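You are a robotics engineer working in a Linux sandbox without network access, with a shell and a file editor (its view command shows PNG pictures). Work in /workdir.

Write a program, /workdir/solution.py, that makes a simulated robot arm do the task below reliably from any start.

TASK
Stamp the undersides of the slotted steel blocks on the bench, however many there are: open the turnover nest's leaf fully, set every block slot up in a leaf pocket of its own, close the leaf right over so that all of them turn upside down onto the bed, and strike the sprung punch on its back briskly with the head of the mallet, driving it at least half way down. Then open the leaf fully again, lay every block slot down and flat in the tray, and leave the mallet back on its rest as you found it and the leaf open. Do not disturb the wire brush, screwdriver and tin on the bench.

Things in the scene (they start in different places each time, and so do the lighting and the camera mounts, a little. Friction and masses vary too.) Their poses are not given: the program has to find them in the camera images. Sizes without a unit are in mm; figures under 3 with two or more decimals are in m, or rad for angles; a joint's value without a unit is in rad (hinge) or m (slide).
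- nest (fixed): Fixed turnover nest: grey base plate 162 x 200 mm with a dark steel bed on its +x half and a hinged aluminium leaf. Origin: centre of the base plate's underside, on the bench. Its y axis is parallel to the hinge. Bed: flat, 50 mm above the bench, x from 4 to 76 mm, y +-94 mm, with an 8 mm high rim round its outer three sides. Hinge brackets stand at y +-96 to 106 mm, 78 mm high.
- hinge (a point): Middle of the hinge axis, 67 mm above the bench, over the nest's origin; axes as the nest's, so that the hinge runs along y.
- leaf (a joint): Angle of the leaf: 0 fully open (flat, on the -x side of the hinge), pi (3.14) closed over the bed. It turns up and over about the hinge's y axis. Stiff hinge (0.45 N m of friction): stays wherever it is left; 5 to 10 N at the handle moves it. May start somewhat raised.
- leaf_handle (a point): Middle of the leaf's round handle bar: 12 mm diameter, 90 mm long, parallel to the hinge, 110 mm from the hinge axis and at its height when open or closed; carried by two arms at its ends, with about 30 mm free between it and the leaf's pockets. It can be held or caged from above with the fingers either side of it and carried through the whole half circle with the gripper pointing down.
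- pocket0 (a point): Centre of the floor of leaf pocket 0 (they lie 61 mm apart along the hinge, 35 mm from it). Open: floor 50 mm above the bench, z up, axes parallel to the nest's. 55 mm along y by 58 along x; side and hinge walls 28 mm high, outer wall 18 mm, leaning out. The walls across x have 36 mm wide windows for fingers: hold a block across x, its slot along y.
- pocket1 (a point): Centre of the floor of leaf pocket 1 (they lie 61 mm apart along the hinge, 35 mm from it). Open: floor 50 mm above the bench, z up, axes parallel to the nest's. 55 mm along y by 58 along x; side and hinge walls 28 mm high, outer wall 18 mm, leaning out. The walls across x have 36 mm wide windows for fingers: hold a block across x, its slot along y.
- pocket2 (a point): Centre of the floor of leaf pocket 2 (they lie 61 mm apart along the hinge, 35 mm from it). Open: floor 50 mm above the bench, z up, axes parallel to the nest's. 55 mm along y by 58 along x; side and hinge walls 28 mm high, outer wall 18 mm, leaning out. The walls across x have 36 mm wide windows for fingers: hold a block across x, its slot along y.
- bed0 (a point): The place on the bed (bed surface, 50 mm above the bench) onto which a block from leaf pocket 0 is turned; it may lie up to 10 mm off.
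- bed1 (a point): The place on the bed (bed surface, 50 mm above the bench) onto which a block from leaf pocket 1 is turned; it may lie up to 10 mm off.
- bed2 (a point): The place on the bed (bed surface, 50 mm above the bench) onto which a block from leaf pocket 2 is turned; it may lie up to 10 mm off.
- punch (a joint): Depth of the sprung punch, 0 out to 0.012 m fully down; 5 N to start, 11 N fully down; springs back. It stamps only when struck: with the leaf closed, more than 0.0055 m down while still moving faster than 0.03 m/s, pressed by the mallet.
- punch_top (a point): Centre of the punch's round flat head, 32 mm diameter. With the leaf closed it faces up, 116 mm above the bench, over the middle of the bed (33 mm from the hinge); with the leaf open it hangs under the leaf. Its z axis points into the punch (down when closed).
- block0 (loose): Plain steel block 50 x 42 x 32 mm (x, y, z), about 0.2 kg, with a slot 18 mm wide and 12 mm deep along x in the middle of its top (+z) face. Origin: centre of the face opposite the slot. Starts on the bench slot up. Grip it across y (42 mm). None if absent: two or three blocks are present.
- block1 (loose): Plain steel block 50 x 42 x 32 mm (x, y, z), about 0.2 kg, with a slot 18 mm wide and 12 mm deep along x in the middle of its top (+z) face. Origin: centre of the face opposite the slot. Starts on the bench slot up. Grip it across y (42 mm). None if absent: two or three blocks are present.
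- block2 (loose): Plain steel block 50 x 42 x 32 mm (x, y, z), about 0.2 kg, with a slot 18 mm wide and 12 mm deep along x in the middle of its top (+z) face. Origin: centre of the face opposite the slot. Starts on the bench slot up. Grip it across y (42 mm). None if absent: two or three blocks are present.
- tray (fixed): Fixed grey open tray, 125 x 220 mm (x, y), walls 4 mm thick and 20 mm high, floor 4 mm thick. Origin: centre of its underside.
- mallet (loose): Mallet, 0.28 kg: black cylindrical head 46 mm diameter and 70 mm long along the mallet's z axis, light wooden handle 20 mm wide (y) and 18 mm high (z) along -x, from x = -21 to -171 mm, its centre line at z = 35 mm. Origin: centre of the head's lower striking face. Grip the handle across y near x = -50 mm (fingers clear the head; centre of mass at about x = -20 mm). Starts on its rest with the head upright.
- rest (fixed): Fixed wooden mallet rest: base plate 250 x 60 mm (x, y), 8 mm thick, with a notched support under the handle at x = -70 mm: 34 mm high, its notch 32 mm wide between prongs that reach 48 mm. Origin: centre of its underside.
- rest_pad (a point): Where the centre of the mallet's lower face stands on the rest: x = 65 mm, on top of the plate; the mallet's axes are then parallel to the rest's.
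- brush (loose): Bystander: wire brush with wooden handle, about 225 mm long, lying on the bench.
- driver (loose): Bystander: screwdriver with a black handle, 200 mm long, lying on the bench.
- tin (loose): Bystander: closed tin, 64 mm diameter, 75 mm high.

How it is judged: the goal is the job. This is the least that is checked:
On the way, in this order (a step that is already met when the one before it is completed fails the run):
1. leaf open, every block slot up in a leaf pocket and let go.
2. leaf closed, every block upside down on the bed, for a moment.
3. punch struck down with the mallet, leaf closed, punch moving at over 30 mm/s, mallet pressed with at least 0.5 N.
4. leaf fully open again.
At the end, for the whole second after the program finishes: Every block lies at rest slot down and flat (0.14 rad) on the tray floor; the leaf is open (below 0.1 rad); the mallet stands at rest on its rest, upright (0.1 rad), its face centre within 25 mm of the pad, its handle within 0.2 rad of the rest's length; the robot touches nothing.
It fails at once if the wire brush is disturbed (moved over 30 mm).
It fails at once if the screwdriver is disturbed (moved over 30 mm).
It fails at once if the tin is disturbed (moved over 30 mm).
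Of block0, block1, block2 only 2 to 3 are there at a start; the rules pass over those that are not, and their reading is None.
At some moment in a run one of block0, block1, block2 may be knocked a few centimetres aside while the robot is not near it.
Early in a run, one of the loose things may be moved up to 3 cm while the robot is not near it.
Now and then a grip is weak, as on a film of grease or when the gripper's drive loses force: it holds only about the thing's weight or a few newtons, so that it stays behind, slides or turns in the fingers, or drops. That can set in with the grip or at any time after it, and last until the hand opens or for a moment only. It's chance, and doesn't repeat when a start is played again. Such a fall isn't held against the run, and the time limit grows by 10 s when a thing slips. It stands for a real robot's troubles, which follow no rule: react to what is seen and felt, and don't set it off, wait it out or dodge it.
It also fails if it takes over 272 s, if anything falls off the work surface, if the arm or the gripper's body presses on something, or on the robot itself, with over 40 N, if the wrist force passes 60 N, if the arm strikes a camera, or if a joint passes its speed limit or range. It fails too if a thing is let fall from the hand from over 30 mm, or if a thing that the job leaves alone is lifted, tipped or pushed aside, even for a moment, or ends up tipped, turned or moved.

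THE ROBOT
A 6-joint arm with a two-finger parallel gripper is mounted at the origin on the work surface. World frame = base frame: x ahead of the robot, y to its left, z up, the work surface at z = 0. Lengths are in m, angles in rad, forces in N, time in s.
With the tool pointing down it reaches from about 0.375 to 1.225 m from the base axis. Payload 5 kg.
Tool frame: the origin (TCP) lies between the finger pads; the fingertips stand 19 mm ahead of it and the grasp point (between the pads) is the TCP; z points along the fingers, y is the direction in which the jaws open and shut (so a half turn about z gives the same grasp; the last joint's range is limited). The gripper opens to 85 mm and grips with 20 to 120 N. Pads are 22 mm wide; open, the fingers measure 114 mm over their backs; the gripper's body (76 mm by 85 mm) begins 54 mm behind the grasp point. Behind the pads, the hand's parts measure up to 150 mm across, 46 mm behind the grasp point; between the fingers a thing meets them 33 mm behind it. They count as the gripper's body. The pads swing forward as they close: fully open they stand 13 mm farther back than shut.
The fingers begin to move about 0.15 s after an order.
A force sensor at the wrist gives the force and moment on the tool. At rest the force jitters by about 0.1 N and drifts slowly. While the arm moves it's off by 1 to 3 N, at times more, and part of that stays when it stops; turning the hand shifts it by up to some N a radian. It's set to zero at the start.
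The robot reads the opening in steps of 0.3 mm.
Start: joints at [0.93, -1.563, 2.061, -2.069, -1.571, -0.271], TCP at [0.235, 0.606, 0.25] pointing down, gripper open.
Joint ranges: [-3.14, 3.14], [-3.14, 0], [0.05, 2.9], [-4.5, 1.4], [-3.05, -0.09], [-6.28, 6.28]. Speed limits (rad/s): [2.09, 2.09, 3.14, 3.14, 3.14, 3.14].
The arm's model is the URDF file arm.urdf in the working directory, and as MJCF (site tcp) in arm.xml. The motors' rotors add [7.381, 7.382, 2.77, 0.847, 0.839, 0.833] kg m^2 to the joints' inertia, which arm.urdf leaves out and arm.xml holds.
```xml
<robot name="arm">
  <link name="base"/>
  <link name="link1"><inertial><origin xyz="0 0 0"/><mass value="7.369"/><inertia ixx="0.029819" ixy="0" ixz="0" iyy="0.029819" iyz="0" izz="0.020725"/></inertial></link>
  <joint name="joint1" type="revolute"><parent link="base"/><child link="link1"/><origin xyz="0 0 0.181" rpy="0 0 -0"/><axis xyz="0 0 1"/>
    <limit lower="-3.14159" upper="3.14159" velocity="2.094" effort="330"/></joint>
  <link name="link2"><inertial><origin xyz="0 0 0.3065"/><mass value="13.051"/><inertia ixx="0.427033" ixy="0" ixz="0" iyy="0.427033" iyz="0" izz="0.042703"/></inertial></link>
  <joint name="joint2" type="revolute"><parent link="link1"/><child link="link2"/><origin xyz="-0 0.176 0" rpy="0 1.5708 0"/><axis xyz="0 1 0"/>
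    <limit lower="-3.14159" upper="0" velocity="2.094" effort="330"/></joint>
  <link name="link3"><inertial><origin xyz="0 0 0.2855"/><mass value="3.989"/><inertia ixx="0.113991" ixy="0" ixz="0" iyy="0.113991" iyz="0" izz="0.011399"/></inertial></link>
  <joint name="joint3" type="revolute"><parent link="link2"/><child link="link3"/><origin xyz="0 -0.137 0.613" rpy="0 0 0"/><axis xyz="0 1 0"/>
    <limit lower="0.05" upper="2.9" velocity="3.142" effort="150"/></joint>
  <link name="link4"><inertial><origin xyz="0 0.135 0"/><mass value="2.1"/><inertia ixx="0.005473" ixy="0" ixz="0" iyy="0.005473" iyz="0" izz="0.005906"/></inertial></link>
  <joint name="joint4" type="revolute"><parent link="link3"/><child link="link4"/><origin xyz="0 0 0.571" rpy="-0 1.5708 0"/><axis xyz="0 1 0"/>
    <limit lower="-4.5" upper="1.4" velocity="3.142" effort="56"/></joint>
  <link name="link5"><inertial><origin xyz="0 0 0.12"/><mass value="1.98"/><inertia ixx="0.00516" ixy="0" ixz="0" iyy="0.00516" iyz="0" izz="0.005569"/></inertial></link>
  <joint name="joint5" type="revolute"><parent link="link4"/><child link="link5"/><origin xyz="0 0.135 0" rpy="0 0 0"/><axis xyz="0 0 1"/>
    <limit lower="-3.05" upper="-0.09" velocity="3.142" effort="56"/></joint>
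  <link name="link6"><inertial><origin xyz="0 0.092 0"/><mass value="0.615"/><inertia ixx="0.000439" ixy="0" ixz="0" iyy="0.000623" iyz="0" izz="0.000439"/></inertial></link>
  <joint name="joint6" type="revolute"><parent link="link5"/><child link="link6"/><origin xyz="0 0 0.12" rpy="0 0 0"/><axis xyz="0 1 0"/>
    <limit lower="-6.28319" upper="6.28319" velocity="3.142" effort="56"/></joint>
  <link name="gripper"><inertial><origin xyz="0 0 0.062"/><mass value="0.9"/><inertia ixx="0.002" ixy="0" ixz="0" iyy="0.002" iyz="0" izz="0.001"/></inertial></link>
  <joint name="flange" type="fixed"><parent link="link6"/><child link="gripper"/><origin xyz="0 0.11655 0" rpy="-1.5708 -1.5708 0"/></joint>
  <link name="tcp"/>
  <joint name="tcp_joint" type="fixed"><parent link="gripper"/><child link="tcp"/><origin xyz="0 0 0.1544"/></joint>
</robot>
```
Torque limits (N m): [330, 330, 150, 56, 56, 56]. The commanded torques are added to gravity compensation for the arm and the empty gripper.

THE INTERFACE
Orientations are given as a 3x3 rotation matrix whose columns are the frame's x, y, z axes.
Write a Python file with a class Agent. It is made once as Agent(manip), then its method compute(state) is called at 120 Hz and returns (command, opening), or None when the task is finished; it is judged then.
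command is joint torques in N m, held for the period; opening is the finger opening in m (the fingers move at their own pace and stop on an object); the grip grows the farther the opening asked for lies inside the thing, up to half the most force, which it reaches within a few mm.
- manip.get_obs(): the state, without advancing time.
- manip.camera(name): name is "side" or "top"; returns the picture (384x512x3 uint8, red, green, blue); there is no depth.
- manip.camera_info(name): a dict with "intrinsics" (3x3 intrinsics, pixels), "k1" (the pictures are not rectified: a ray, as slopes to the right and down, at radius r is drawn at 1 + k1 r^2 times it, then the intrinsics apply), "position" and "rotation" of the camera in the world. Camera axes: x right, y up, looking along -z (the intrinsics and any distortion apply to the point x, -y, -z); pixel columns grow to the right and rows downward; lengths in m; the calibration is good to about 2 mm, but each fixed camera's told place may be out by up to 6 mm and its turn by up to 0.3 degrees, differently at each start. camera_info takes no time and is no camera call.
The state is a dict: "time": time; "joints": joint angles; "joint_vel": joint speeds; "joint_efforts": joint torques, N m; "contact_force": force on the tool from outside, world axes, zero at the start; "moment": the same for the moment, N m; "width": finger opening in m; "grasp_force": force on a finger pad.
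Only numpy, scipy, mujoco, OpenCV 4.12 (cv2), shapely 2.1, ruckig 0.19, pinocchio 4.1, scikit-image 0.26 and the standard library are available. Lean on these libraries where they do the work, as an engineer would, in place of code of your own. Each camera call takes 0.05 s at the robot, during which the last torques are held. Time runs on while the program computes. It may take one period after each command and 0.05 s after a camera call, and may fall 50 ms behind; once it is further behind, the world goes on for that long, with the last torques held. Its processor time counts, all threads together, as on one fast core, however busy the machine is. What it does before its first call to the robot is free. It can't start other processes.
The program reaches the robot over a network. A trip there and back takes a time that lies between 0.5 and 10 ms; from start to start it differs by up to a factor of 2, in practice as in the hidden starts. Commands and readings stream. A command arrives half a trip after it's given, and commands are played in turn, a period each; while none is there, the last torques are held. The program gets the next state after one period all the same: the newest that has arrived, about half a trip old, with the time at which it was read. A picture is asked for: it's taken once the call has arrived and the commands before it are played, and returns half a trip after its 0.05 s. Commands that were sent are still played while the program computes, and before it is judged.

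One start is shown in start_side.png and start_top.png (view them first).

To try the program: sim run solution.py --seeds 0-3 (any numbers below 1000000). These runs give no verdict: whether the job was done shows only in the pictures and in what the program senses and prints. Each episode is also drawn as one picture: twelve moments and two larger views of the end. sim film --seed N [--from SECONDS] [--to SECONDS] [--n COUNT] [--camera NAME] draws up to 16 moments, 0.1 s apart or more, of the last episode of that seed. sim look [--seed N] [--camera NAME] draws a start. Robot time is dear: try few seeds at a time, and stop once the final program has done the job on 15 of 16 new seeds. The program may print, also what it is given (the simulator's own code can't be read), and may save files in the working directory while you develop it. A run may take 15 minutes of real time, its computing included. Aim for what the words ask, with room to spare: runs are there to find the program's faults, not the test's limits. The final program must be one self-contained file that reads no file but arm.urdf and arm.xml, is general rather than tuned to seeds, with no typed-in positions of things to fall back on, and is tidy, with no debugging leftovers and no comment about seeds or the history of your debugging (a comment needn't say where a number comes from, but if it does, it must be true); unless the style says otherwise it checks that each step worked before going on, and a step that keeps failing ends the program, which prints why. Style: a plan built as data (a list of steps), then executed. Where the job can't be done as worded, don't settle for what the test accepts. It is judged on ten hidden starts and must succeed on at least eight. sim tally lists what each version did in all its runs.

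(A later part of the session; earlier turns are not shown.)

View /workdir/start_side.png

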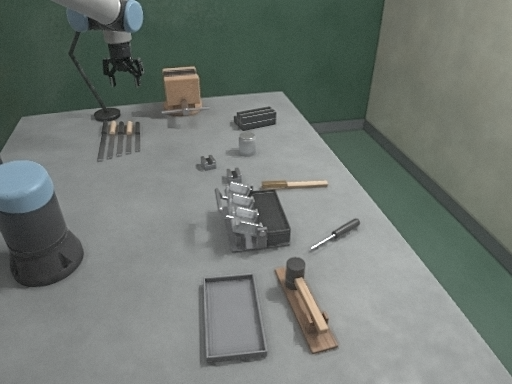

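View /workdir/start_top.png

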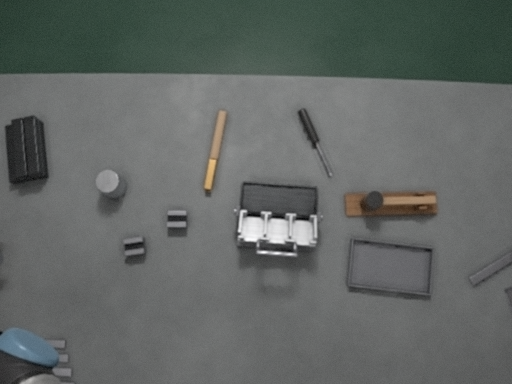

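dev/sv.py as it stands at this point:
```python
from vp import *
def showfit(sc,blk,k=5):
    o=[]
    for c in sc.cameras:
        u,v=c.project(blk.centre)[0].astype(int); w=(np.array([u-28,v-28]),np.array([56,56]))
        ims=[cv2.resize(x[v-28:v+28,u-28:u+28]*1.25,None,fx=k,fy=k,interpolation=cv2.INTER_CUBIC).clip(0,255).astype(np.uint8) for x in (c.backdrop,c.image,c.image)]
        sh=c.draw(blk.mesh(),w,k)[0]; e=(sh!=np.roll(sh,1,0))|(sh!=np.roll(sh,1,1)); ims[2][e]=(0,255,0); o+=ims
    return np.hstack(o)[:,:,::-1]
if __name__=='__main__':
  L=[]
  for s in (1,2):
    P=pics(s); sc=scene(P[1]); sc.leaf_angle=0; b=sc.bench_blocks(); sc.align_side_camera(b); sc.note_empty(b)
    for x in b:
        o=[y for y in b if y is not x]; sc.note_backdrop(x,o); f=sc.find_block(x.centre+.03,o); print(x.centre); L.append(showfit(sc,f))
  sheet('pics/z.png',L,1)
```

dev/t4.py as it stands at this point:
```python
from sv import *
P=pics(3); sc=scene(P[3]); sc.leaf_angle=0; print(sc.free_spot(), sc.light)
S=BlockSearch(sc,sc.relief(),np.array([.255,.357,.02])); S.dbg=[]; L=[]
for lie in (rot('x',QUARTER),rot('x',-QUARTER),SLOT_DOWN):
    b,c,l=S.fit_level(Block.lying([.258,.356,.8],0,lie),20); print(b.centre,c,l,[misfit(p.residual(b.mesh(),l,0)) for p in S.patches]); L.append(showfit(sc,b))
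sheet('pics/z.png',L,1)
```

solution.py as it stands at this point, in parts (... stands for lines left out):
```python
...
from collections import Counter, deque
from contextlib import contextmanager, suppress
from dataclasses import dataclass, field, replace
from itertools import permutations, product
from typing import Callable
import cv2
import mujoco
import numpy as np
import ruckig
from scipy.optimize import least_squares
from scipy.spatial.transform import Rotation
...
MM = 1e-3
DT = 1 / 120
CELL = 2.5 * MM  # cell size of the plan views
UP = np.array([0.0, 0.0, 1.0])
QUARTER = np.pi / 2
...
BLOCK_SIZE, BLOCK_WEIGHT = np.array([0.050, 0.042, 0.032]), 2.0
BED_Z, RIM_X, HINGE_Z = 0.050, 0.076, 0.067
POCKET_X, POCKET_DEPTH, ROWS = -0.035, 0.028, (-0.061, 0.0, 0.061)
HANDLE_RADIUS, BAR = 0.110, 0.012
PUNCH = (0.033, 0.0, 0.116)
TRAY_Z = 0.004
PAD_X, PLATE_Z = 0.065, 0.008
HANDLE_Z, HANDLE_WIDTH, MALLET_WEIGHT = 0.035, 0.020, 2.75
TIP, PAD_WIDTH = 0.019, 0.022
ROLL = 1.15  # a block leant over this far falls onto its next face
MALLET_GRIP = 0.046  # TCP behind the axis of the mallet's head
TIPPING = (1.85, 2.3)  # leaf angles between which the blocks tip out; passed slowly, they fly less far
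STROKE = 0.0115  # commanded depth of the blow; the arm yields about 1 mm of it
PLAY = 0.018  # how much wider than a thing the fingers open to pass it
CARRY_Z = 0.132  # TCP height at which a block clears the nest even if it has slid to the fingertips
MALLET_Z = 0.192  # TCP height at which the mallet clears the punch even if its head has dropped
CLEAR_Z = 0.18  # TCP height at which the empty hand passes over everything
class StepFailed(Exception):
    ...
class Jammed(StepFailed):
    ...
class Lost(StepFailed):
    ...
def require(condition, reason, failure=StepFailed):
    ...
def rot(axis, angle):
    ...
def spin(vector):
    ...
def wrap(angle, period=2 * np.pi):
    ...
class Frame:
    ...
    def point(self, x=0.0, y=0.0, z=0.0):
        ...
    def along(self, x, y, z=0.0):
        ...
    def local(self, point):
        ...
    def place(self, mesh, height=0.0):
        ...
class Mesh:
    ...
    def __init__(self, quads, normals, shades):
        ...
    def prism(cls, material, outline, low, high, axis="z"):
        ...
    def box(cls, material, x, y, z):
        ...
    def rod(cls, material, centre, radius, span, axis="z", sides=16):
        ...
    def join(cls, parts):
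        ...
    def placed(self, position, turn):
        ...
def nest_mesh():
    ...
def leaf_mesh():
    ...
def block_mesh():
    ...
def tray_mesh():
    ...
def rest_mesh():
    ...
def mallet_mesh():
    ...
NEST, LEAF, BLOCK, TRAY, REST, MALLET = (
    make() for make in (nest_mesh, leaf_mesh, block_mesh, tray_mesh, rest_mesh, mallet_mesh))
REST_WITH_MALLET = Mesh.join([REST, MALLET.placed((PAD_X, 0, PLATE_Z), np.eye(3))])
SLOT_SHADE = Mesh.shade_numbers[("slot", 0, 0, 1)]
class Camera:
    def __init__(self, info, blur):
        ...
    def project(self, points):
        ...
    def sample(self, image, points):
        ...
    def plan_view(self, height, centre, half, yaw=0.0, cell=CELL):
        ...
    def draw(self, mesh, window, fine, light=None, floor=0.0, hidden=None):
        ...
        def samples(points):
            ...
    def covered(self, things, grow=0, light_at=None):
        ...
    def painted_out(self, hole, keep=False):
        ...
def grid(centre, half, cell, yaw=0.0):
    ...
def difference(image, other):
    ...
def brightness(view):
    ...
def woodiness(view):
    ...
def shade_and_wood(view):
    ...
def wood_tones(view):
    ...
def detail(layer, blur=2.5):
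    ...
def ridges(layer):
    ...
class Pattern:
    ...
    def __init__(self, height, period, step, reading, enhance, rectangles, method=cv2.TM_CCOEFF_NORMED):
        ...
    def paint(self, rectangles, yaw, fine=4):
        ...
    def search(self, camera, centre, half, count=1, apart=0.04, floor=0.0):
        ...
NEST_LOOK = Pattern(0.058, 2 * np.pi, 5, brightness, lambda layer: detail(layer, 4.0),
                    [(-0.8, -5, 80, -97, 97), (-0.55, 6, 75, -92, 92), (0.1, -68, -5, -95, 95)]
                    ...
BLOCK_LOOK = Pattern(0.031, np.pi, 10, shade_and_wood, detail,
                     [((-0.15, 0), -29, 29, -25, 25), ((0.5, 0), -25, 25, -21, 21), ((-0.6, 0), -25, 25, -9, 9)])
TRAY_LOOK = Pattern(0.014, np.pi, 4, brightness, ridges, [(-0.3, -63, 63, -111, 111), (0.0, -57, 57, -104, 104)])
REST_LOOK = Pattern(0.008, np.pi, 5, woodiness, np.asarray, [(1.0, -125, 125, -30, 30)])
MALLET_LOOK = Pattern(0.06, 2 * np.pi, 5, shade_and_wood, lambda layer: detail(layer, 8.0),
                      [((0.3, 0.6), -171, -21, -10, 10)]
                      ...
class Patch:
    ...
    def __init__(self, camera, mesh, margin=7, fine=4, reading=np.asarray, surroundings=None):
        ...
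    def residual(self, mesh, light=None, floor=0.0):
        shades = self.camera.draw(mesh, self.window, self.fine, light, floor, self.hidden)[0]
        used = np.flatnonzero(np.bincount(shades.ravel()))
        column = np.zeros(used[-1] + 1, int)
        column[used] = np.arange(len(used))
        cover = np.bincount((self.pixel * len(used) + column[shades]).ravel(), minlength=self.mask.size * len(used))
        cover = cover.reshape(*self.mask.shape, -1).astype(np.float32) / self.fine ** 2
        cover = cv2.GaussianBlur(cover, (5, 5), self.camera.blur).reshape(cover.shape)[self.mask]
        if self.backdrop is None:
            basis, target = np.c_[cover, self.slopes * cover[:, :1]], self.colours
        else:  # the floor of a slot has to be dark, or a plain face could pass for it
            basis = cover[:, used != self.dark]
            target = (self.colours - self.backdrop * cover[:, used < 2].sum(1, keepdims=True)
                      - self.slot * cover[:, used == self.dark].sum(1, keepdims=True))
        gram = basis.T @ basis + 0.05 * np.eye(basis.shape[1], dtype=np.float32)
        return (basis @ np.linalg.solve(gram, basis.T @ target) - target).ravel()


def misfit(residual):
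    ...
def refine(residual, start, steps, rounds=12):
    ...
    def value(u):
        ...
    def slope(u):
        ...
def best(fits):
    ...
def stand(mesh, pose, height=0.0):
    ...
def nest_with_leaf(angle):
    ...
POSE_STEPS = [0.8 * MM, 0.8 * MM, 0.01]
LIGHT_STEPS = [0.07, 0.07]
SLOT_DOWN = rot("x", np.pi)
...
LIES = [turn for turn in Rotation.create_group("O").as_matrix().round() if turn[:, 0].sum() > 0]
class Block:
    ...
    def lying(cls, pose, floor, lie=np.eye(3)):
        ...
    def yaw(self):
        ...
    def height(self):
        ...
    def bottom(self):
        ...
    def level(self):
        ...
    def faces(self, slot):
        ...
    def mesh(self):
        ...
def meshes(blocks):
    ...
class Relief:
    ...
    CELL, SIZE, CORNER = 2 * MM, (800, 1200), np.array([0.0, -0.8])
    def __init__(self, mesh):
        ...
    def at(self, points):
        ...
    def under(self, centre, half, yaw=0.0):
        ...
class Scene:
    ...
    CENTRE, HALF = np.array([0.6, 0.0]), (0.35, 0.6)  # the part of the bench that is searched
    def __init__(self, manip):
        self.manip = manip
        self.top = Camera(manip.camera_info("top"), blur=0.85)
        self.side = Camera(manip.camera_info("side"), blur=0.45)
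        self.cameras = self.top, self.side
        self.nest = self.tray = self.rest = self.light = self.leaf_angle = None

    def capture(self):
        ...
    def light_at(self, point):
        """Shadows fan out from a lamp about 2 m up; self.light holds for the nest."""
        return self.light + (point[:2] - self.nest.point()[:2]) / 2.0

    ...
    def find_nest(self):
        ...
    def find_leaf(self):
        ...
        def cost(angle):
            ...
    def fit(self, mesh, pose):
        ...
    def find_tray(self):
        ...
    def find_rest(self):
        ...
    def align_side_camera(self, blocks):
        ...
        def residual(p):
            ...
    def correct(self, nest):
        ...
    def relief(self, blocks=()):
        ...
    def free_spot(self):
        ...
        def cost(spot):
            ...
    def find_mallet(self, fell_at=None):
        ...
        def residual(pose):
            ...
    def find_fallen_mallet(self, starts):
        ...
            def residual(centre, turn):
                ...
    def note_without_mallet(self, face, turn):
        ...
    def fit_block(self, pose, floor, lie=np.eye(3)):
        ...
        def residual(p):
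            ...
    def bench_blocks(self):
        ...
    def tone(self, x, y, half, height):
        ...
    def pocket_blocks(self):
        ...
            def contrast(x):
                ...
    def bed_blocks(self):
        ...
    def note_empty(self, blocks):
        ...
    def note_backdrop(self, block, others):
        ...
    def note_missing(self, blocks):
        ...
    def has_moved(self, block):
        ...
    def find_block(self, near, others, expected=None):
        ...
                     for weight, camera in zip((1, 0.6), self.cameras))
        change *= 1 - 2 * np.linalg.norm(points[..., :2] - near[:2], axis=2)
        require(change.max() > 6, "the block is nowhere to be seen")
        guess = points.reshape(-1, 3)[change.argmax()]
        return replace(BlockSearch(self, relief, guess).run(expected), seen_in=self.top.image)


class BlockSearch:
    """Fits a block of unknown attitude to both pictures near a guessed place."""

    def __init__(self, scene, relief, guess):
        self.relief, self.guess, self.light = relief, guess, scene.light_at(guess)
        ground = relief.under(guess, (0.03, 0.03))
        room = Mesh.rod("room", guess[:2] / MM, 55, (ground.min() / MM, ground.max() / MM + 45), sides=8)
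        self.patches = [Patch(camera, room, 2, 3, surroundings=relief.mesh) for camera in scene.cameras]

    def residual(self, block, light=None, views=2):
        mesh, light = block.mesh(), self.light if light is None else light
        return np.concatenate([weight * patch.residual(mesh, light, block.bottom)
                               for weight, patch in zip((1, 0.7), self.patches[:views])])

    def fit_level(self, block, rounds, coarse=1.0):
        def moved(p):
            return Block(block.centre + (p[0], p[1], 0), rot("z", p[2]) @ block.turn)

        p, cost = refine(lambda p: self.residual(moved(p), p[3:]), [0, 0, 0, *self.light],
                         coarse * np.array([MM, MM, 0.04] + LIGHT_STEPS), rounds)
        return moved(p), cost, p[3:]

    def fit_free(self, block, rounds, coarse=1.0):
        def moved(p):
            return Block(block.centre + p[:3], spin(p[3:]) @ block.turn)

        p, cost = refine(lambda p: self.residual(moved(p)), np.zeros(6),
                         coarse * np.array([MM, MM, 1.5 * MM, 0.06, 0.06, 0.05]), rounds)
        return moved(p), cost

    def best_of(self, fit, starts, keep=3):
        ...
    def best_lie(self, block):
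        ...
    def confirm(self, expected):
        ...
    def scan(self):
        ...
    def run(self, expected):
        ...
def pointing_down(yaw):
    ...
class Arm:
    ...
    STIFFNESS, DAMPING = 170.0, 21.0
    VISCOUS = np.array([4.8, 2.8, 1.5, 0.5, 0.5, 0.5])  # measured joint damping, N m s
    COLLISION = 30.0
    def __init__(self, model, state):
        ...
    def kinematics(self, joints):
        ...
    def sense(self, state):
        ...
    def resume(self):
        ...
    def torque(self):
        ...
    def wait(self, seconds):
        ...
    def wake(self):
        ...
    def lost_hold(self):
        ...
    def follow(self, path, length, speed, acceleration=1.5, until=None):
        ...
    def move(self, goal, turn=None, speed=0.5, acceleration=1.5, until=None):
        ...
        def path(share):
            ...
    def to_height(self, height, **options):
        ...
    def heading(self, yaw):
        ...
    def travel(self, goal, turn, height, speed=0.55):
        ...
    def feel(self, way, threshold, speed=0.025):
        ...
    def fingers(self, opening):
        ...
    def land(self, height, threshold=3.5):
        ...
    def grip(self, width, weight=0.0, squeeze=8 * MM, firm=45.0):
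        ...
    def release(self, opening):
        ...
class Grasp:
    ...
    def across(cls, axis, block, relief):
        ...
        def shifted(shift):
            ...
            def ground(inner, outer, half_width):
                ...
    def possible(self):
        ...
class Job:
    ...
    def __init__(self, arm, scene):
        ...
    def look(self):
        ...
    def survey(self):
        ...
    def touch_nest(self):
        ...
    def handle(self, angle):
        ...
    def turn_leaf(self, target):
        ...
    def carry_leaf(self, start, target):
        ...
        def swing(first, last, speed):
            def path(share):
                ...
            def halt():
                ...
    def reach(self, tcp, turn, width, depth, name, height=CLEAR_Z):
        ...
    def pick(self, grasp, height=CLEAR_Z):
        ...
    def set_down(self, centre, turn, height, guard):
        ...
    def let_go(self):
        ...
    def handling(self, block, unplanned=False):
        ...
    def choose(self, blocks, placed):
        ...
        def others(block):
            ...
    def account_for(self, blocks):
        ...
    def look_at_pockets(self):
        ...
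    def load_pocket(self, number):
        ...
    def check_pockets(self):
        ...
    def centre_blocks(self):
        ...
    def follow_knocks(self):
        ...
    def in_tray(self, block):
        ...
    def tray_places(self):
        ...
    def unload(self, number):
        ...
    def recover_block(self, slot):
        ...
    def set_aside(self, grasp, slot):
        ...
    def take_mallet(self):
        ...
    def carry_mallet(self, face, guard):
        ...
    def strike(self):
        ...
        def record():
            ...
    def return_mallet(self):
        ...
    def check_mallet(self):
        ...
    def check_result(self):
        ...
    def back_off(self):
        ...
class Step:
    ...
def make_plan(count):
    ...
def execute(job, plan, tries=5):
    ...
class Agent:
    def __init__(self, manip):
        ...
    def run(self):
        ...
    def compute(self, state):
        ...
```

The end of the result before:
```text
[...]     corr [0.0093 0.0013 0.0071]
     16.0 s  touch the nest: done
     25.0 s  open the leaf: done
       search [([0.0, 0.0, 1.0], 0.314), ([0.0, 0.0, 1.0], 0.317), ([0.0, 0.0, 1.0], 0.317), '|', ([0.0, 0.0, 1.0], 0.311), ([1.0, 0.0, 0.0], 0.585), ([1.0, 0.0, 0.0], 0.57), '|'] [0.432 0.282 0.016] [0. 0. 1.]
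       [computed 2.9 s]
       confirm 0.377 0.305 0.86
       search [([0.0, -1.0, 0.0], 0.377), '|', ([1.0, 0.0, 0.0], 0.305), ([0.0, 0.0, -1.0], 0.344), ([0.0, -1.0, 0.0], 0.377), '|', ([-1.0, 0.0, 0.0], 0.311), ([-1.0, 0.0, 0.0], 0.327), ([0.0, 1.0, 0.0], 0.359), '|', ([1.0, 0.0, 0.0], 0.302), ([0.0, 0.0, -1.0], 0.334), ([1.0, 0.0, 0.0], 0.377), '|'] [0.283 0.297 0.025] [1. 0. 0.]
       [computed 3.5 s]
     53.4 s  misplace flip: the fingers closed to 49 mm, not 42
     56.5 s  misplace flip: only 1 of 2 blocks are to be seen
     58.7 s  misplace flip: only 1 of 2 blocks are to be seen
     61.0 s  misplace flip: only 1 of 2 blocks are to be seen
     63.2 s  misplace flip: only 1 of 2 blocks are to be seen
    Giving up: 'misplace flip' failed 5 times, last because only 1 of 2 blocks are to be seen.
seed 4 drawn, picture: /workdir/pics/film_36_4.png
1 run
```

```bash
cd /workdir; cat > dev/t4.py <<'E'
from sv import *
P=pics(4); sc=scene(P[3]); sc.leaf_angle=0
S=BlockSearch(sc,sc.relief(),np.array([.283,.297,.02])); S.dbg=[]; L=[]
for lie in (rot('x',QUARTER),rot('x',-QUARTER),rot('z',-QUARTER)@rot('y',-QUARTER),rot('z',QUARTER)@rot('y',-QUARTER)):
    b,c,l=S.best_of(S.fit_level,[Block.lying([.283,.297,.8],0,lie)]); print(b.centre,c,l,[misfit(p.residual(b.mesh(),l,0)) for p in S.patches]); L.append(showfit(sc,b))
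sheet('pics/z.png',L,1)
E
OMP_NUM_THREADS=1 python dev/t4.py
```

View /workdir/pics/z.png

```text
[0.28299349 0.29701854 0.021     ] 0.39334833766278643 [0.59059194 0.27842967] [np.float32(0.3578803), np.float32(0.7508155)]
[0.28162594 0.2981653  0.021     ] 0.3866847812588041 [0.59059194 0.27842967] [np.float32(0.35613814), np.float32(0.72561246)]
[0.28202437 0.29754908 0.025     ] 0.30785985274694294 [0.60470825 0.28979621] [np.float32(0.27120677), np.float32(0.62268096)]
[0.28298274 0.29706844 0.025     ] 0.3809675563023016 [0.59926949 0.2863252 ] [np.float32(0.38473415), np.float32(0.6227014)]
```

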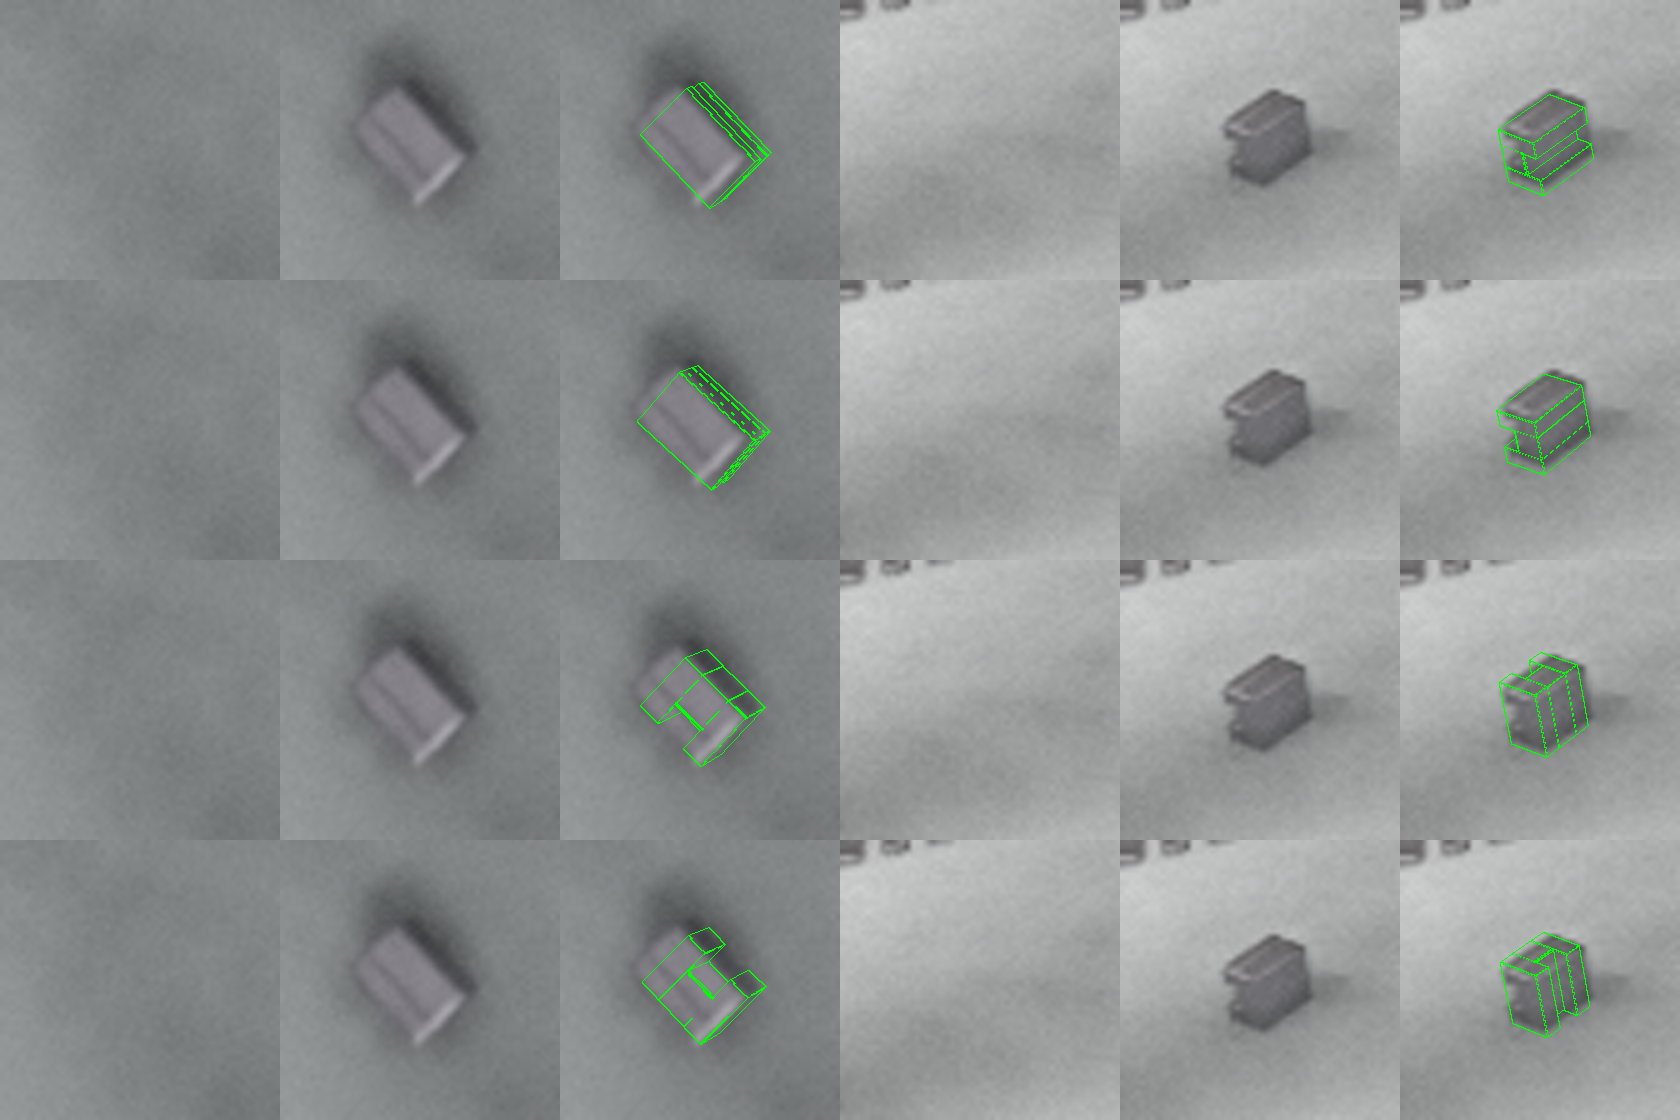

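```bash
cd /workdir; python - <<'E'
s=open('dev/b_fit.py').read()
s=s.replace('''        cover = cv2.GaussianBlur(cover, (5, 5), self.camera.blur).reshape(cover.shape)[self.mask]
''','''        ground, shadow = cover[..., used < 2].sum(2), cover[..., used == 1].sum(2)
        cover = cv2.GaussianBlur(cover, (5, 5), self.camera.blur).reshape(cover.shape)[self.mask]
''')
s=s.replace('''            basis = cover[:, used != self.dark]
            target = (self.colours - self.backdrop * cover[:, used < 2].sum(1, keepdims=True)
''','''            bare = cover[:, used < 2].sum(1, keepdims=True)
            halos = [cv2.GaussianBlur(layer, (0, 0), blur)[self.mask] for layer, blur in ((1 - ground, 4), (shadow, 2))]
            basis = np.c_[cover[:, used != self.dark], np.transpose(halos) * bare]
            target = (self.colours - self.backdrop * bare
''')
a=s.index("    def residual(self, block");b=s.index("    def fit_free")
s=s[:a]+'''    def residual(self, block, tuning=None, views=2):
        """Tuning is the light and how far the side camera is out (x, z) in this place."""
        *light, x, z = self.tuning if tuning is None else tuning
        return np.concatenate([weight * patch.residual(BLOCK.placed(block.centre + shift, block.turn), light, block.bottom + shift[2])
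                               for weight, shift, patch in zip((1, 0.7), np.array([(0, 0, 0), (x, 0, z)]), self.patches[:views])]
                              + [[SP * x, SP * z]])

    def fit_level(self, block, rounds, coarse=1.0):
        def moved(p):
            return Block(block.centre + (p[0], p[1], 0), rot("z", p[2]) @ block.turn)

        p, cost = refine(lambda p: self.residual(moved(p), p[3:]), [0, 0, 0, *self.tuning],
                         coarse * np.array([MM, MM, 0.04] + LIGHT_STEPS + [MM, MM]), rounds)
        return moved(p), cost, p[3:]

'''+s[b:]
a=s.index("class BlockSearch")
t=s[a:].replace("self.light = relief, guess, scene.light_at(guess)","self.tuning = relief, guess, [*scene.light_at(guess), 0, 0]").replace("self.light","self.tuning")
s=s[:a]+"SP=15000\n"+t
open('dev/b_fit.py','w').write(s)
E
cat dev/a_head.py dev/b_fit.py dev/c_arm.py dev/d_job.py > solution.py
cat > dev/t6.py <<'E'
from sv import *
import time,io,contextlib
from multiprocessing import Pool
def one(a):
    s,i,near=a; P=pics(s); sc=scene(P[i]); sc.leaf_angle=0
    if sc.top.backdrop is None or len(near)==3:
        k=scene(P[near[2]]); sc.top.backdrop,sc.side.backdrop=k.top.image,k.side.image
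    t=time.process_time(); o=io.StringIO()
    with contextlib.redirect_stdout(o): f=sc.find_block(np.r_[near[:2],0],[])
    return f'{a} {time.process_time()-t:.1f}s'+o.getvalue(),showfit(sc,f,4)
if __name__=='__main__':
  with Pool(4) as p: R=p.map(one,eval(sys.argv[1]))
  print(''.join(r[0] for r in R)); sheet('pics/z.png',[r[1] for r in R],1)
E
OMP_NUM_THREADS=1 python dev/t6.py "[(3,3,(.28,.3)),(3,5,(.28,.3)),(4,3,(.28,.3)),(4,5,(.28,.3)),(4,2,(.43,.28)),(3,2,(.43,.28))]"
```

View /workdir/pics/z.png

```text
(3, 3, (0.28, 0.3)) 4.8s   search [([0.0, 0.0, -1.0], 0.464), ([0.0, 0.0, -1.0], 0.461), ([0.0, 1.0, 0.0], 0.524), '|', ([0.0, 1.0, 0.0], 0.302), ([1.0, 0.0, 0.0], 0.328), ([0.0, -1.0, 0.0], 0.413), '|'] [0.261 0.356 0.021] [0. 1. 0.]
(3, 5, (0.28, 0.3)) 4.6s   search [([0.0, 0.0, -1.0], 0.485), ([0.0, 1.0, 0.0], 0.541), ([0.0, 0.0, -1.0], 0.485), '|', ([0.0, 1.0, 0.0], 0.315), ([1.0, 0.0, 0.0], 0.344), ([0.0, -1.0, 0.0], 0.437), '|'] [0.259 0.357 0.021] [0. 1. 0.]
(4, 3, (0.28, 0.3)) 4.2s   search [([-1.0, 0.0, 0.0], 0.252), ([-1.0, 0.0, 0.0], 0.261), ([-1.0, 0.0, 0.0], 0.291), '|', ([1.0, 0.0, 0.0], 0.251), ([0.0, 0.0, -1.0], 0.311), ([1.0, 0.0, 0.0], 0.318), '|'] [0.282 0.298 0.025] [1. 0. 0.]
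(4, 5, (0.28, 0.3)) 4.2s   search [([-1.0, 0.0, 0.0], 0.258), ([-1.0, 0.0, 0.0], 0.256), ([0.0, 0.0, -1.0], 0.302), '|', ([1.0, 0.0, 0.0], 0.253), ([0.0, 0.0, -1.0], 0.314), ([1.0, 0.0, 0.0], 0.331), '|'] [0.283 0.298 0.025] [1. 0. 0.]
(4, 2, (0.43, 0.28)) 3.5s   search [([0.0, 0.0, 1.0], 0.25), ([0.0, 0.0, 1.0], 0.25), ([0.0, 0.0, 1.0], 0.25), '|', ([0.0, 0.0, 1.0], 0.25), ([0.0, 1.0, 0.0], 0.501), ([1.0, 0.0, 0.0], 0.533), '|'] [0.433 0.284 0.016] [0. 0. 1.]
(3, 2, (0.43, 0.28)) 3.8s   search [([0.0, 0.0, 1.0], 0.428), ([0.0, 0.0, 1.0], 0.424), ([0.0, 0.0, 1.0], 0.428), '|', ([0.0, 0.0, 1.0], 0.422), ([1.0, 0.0, 0.0], 0.769), ([1.0, 0.0, 0.0], 0.847), '|'] [0.44  0.259 0.016] [0. 0. 1.]
```

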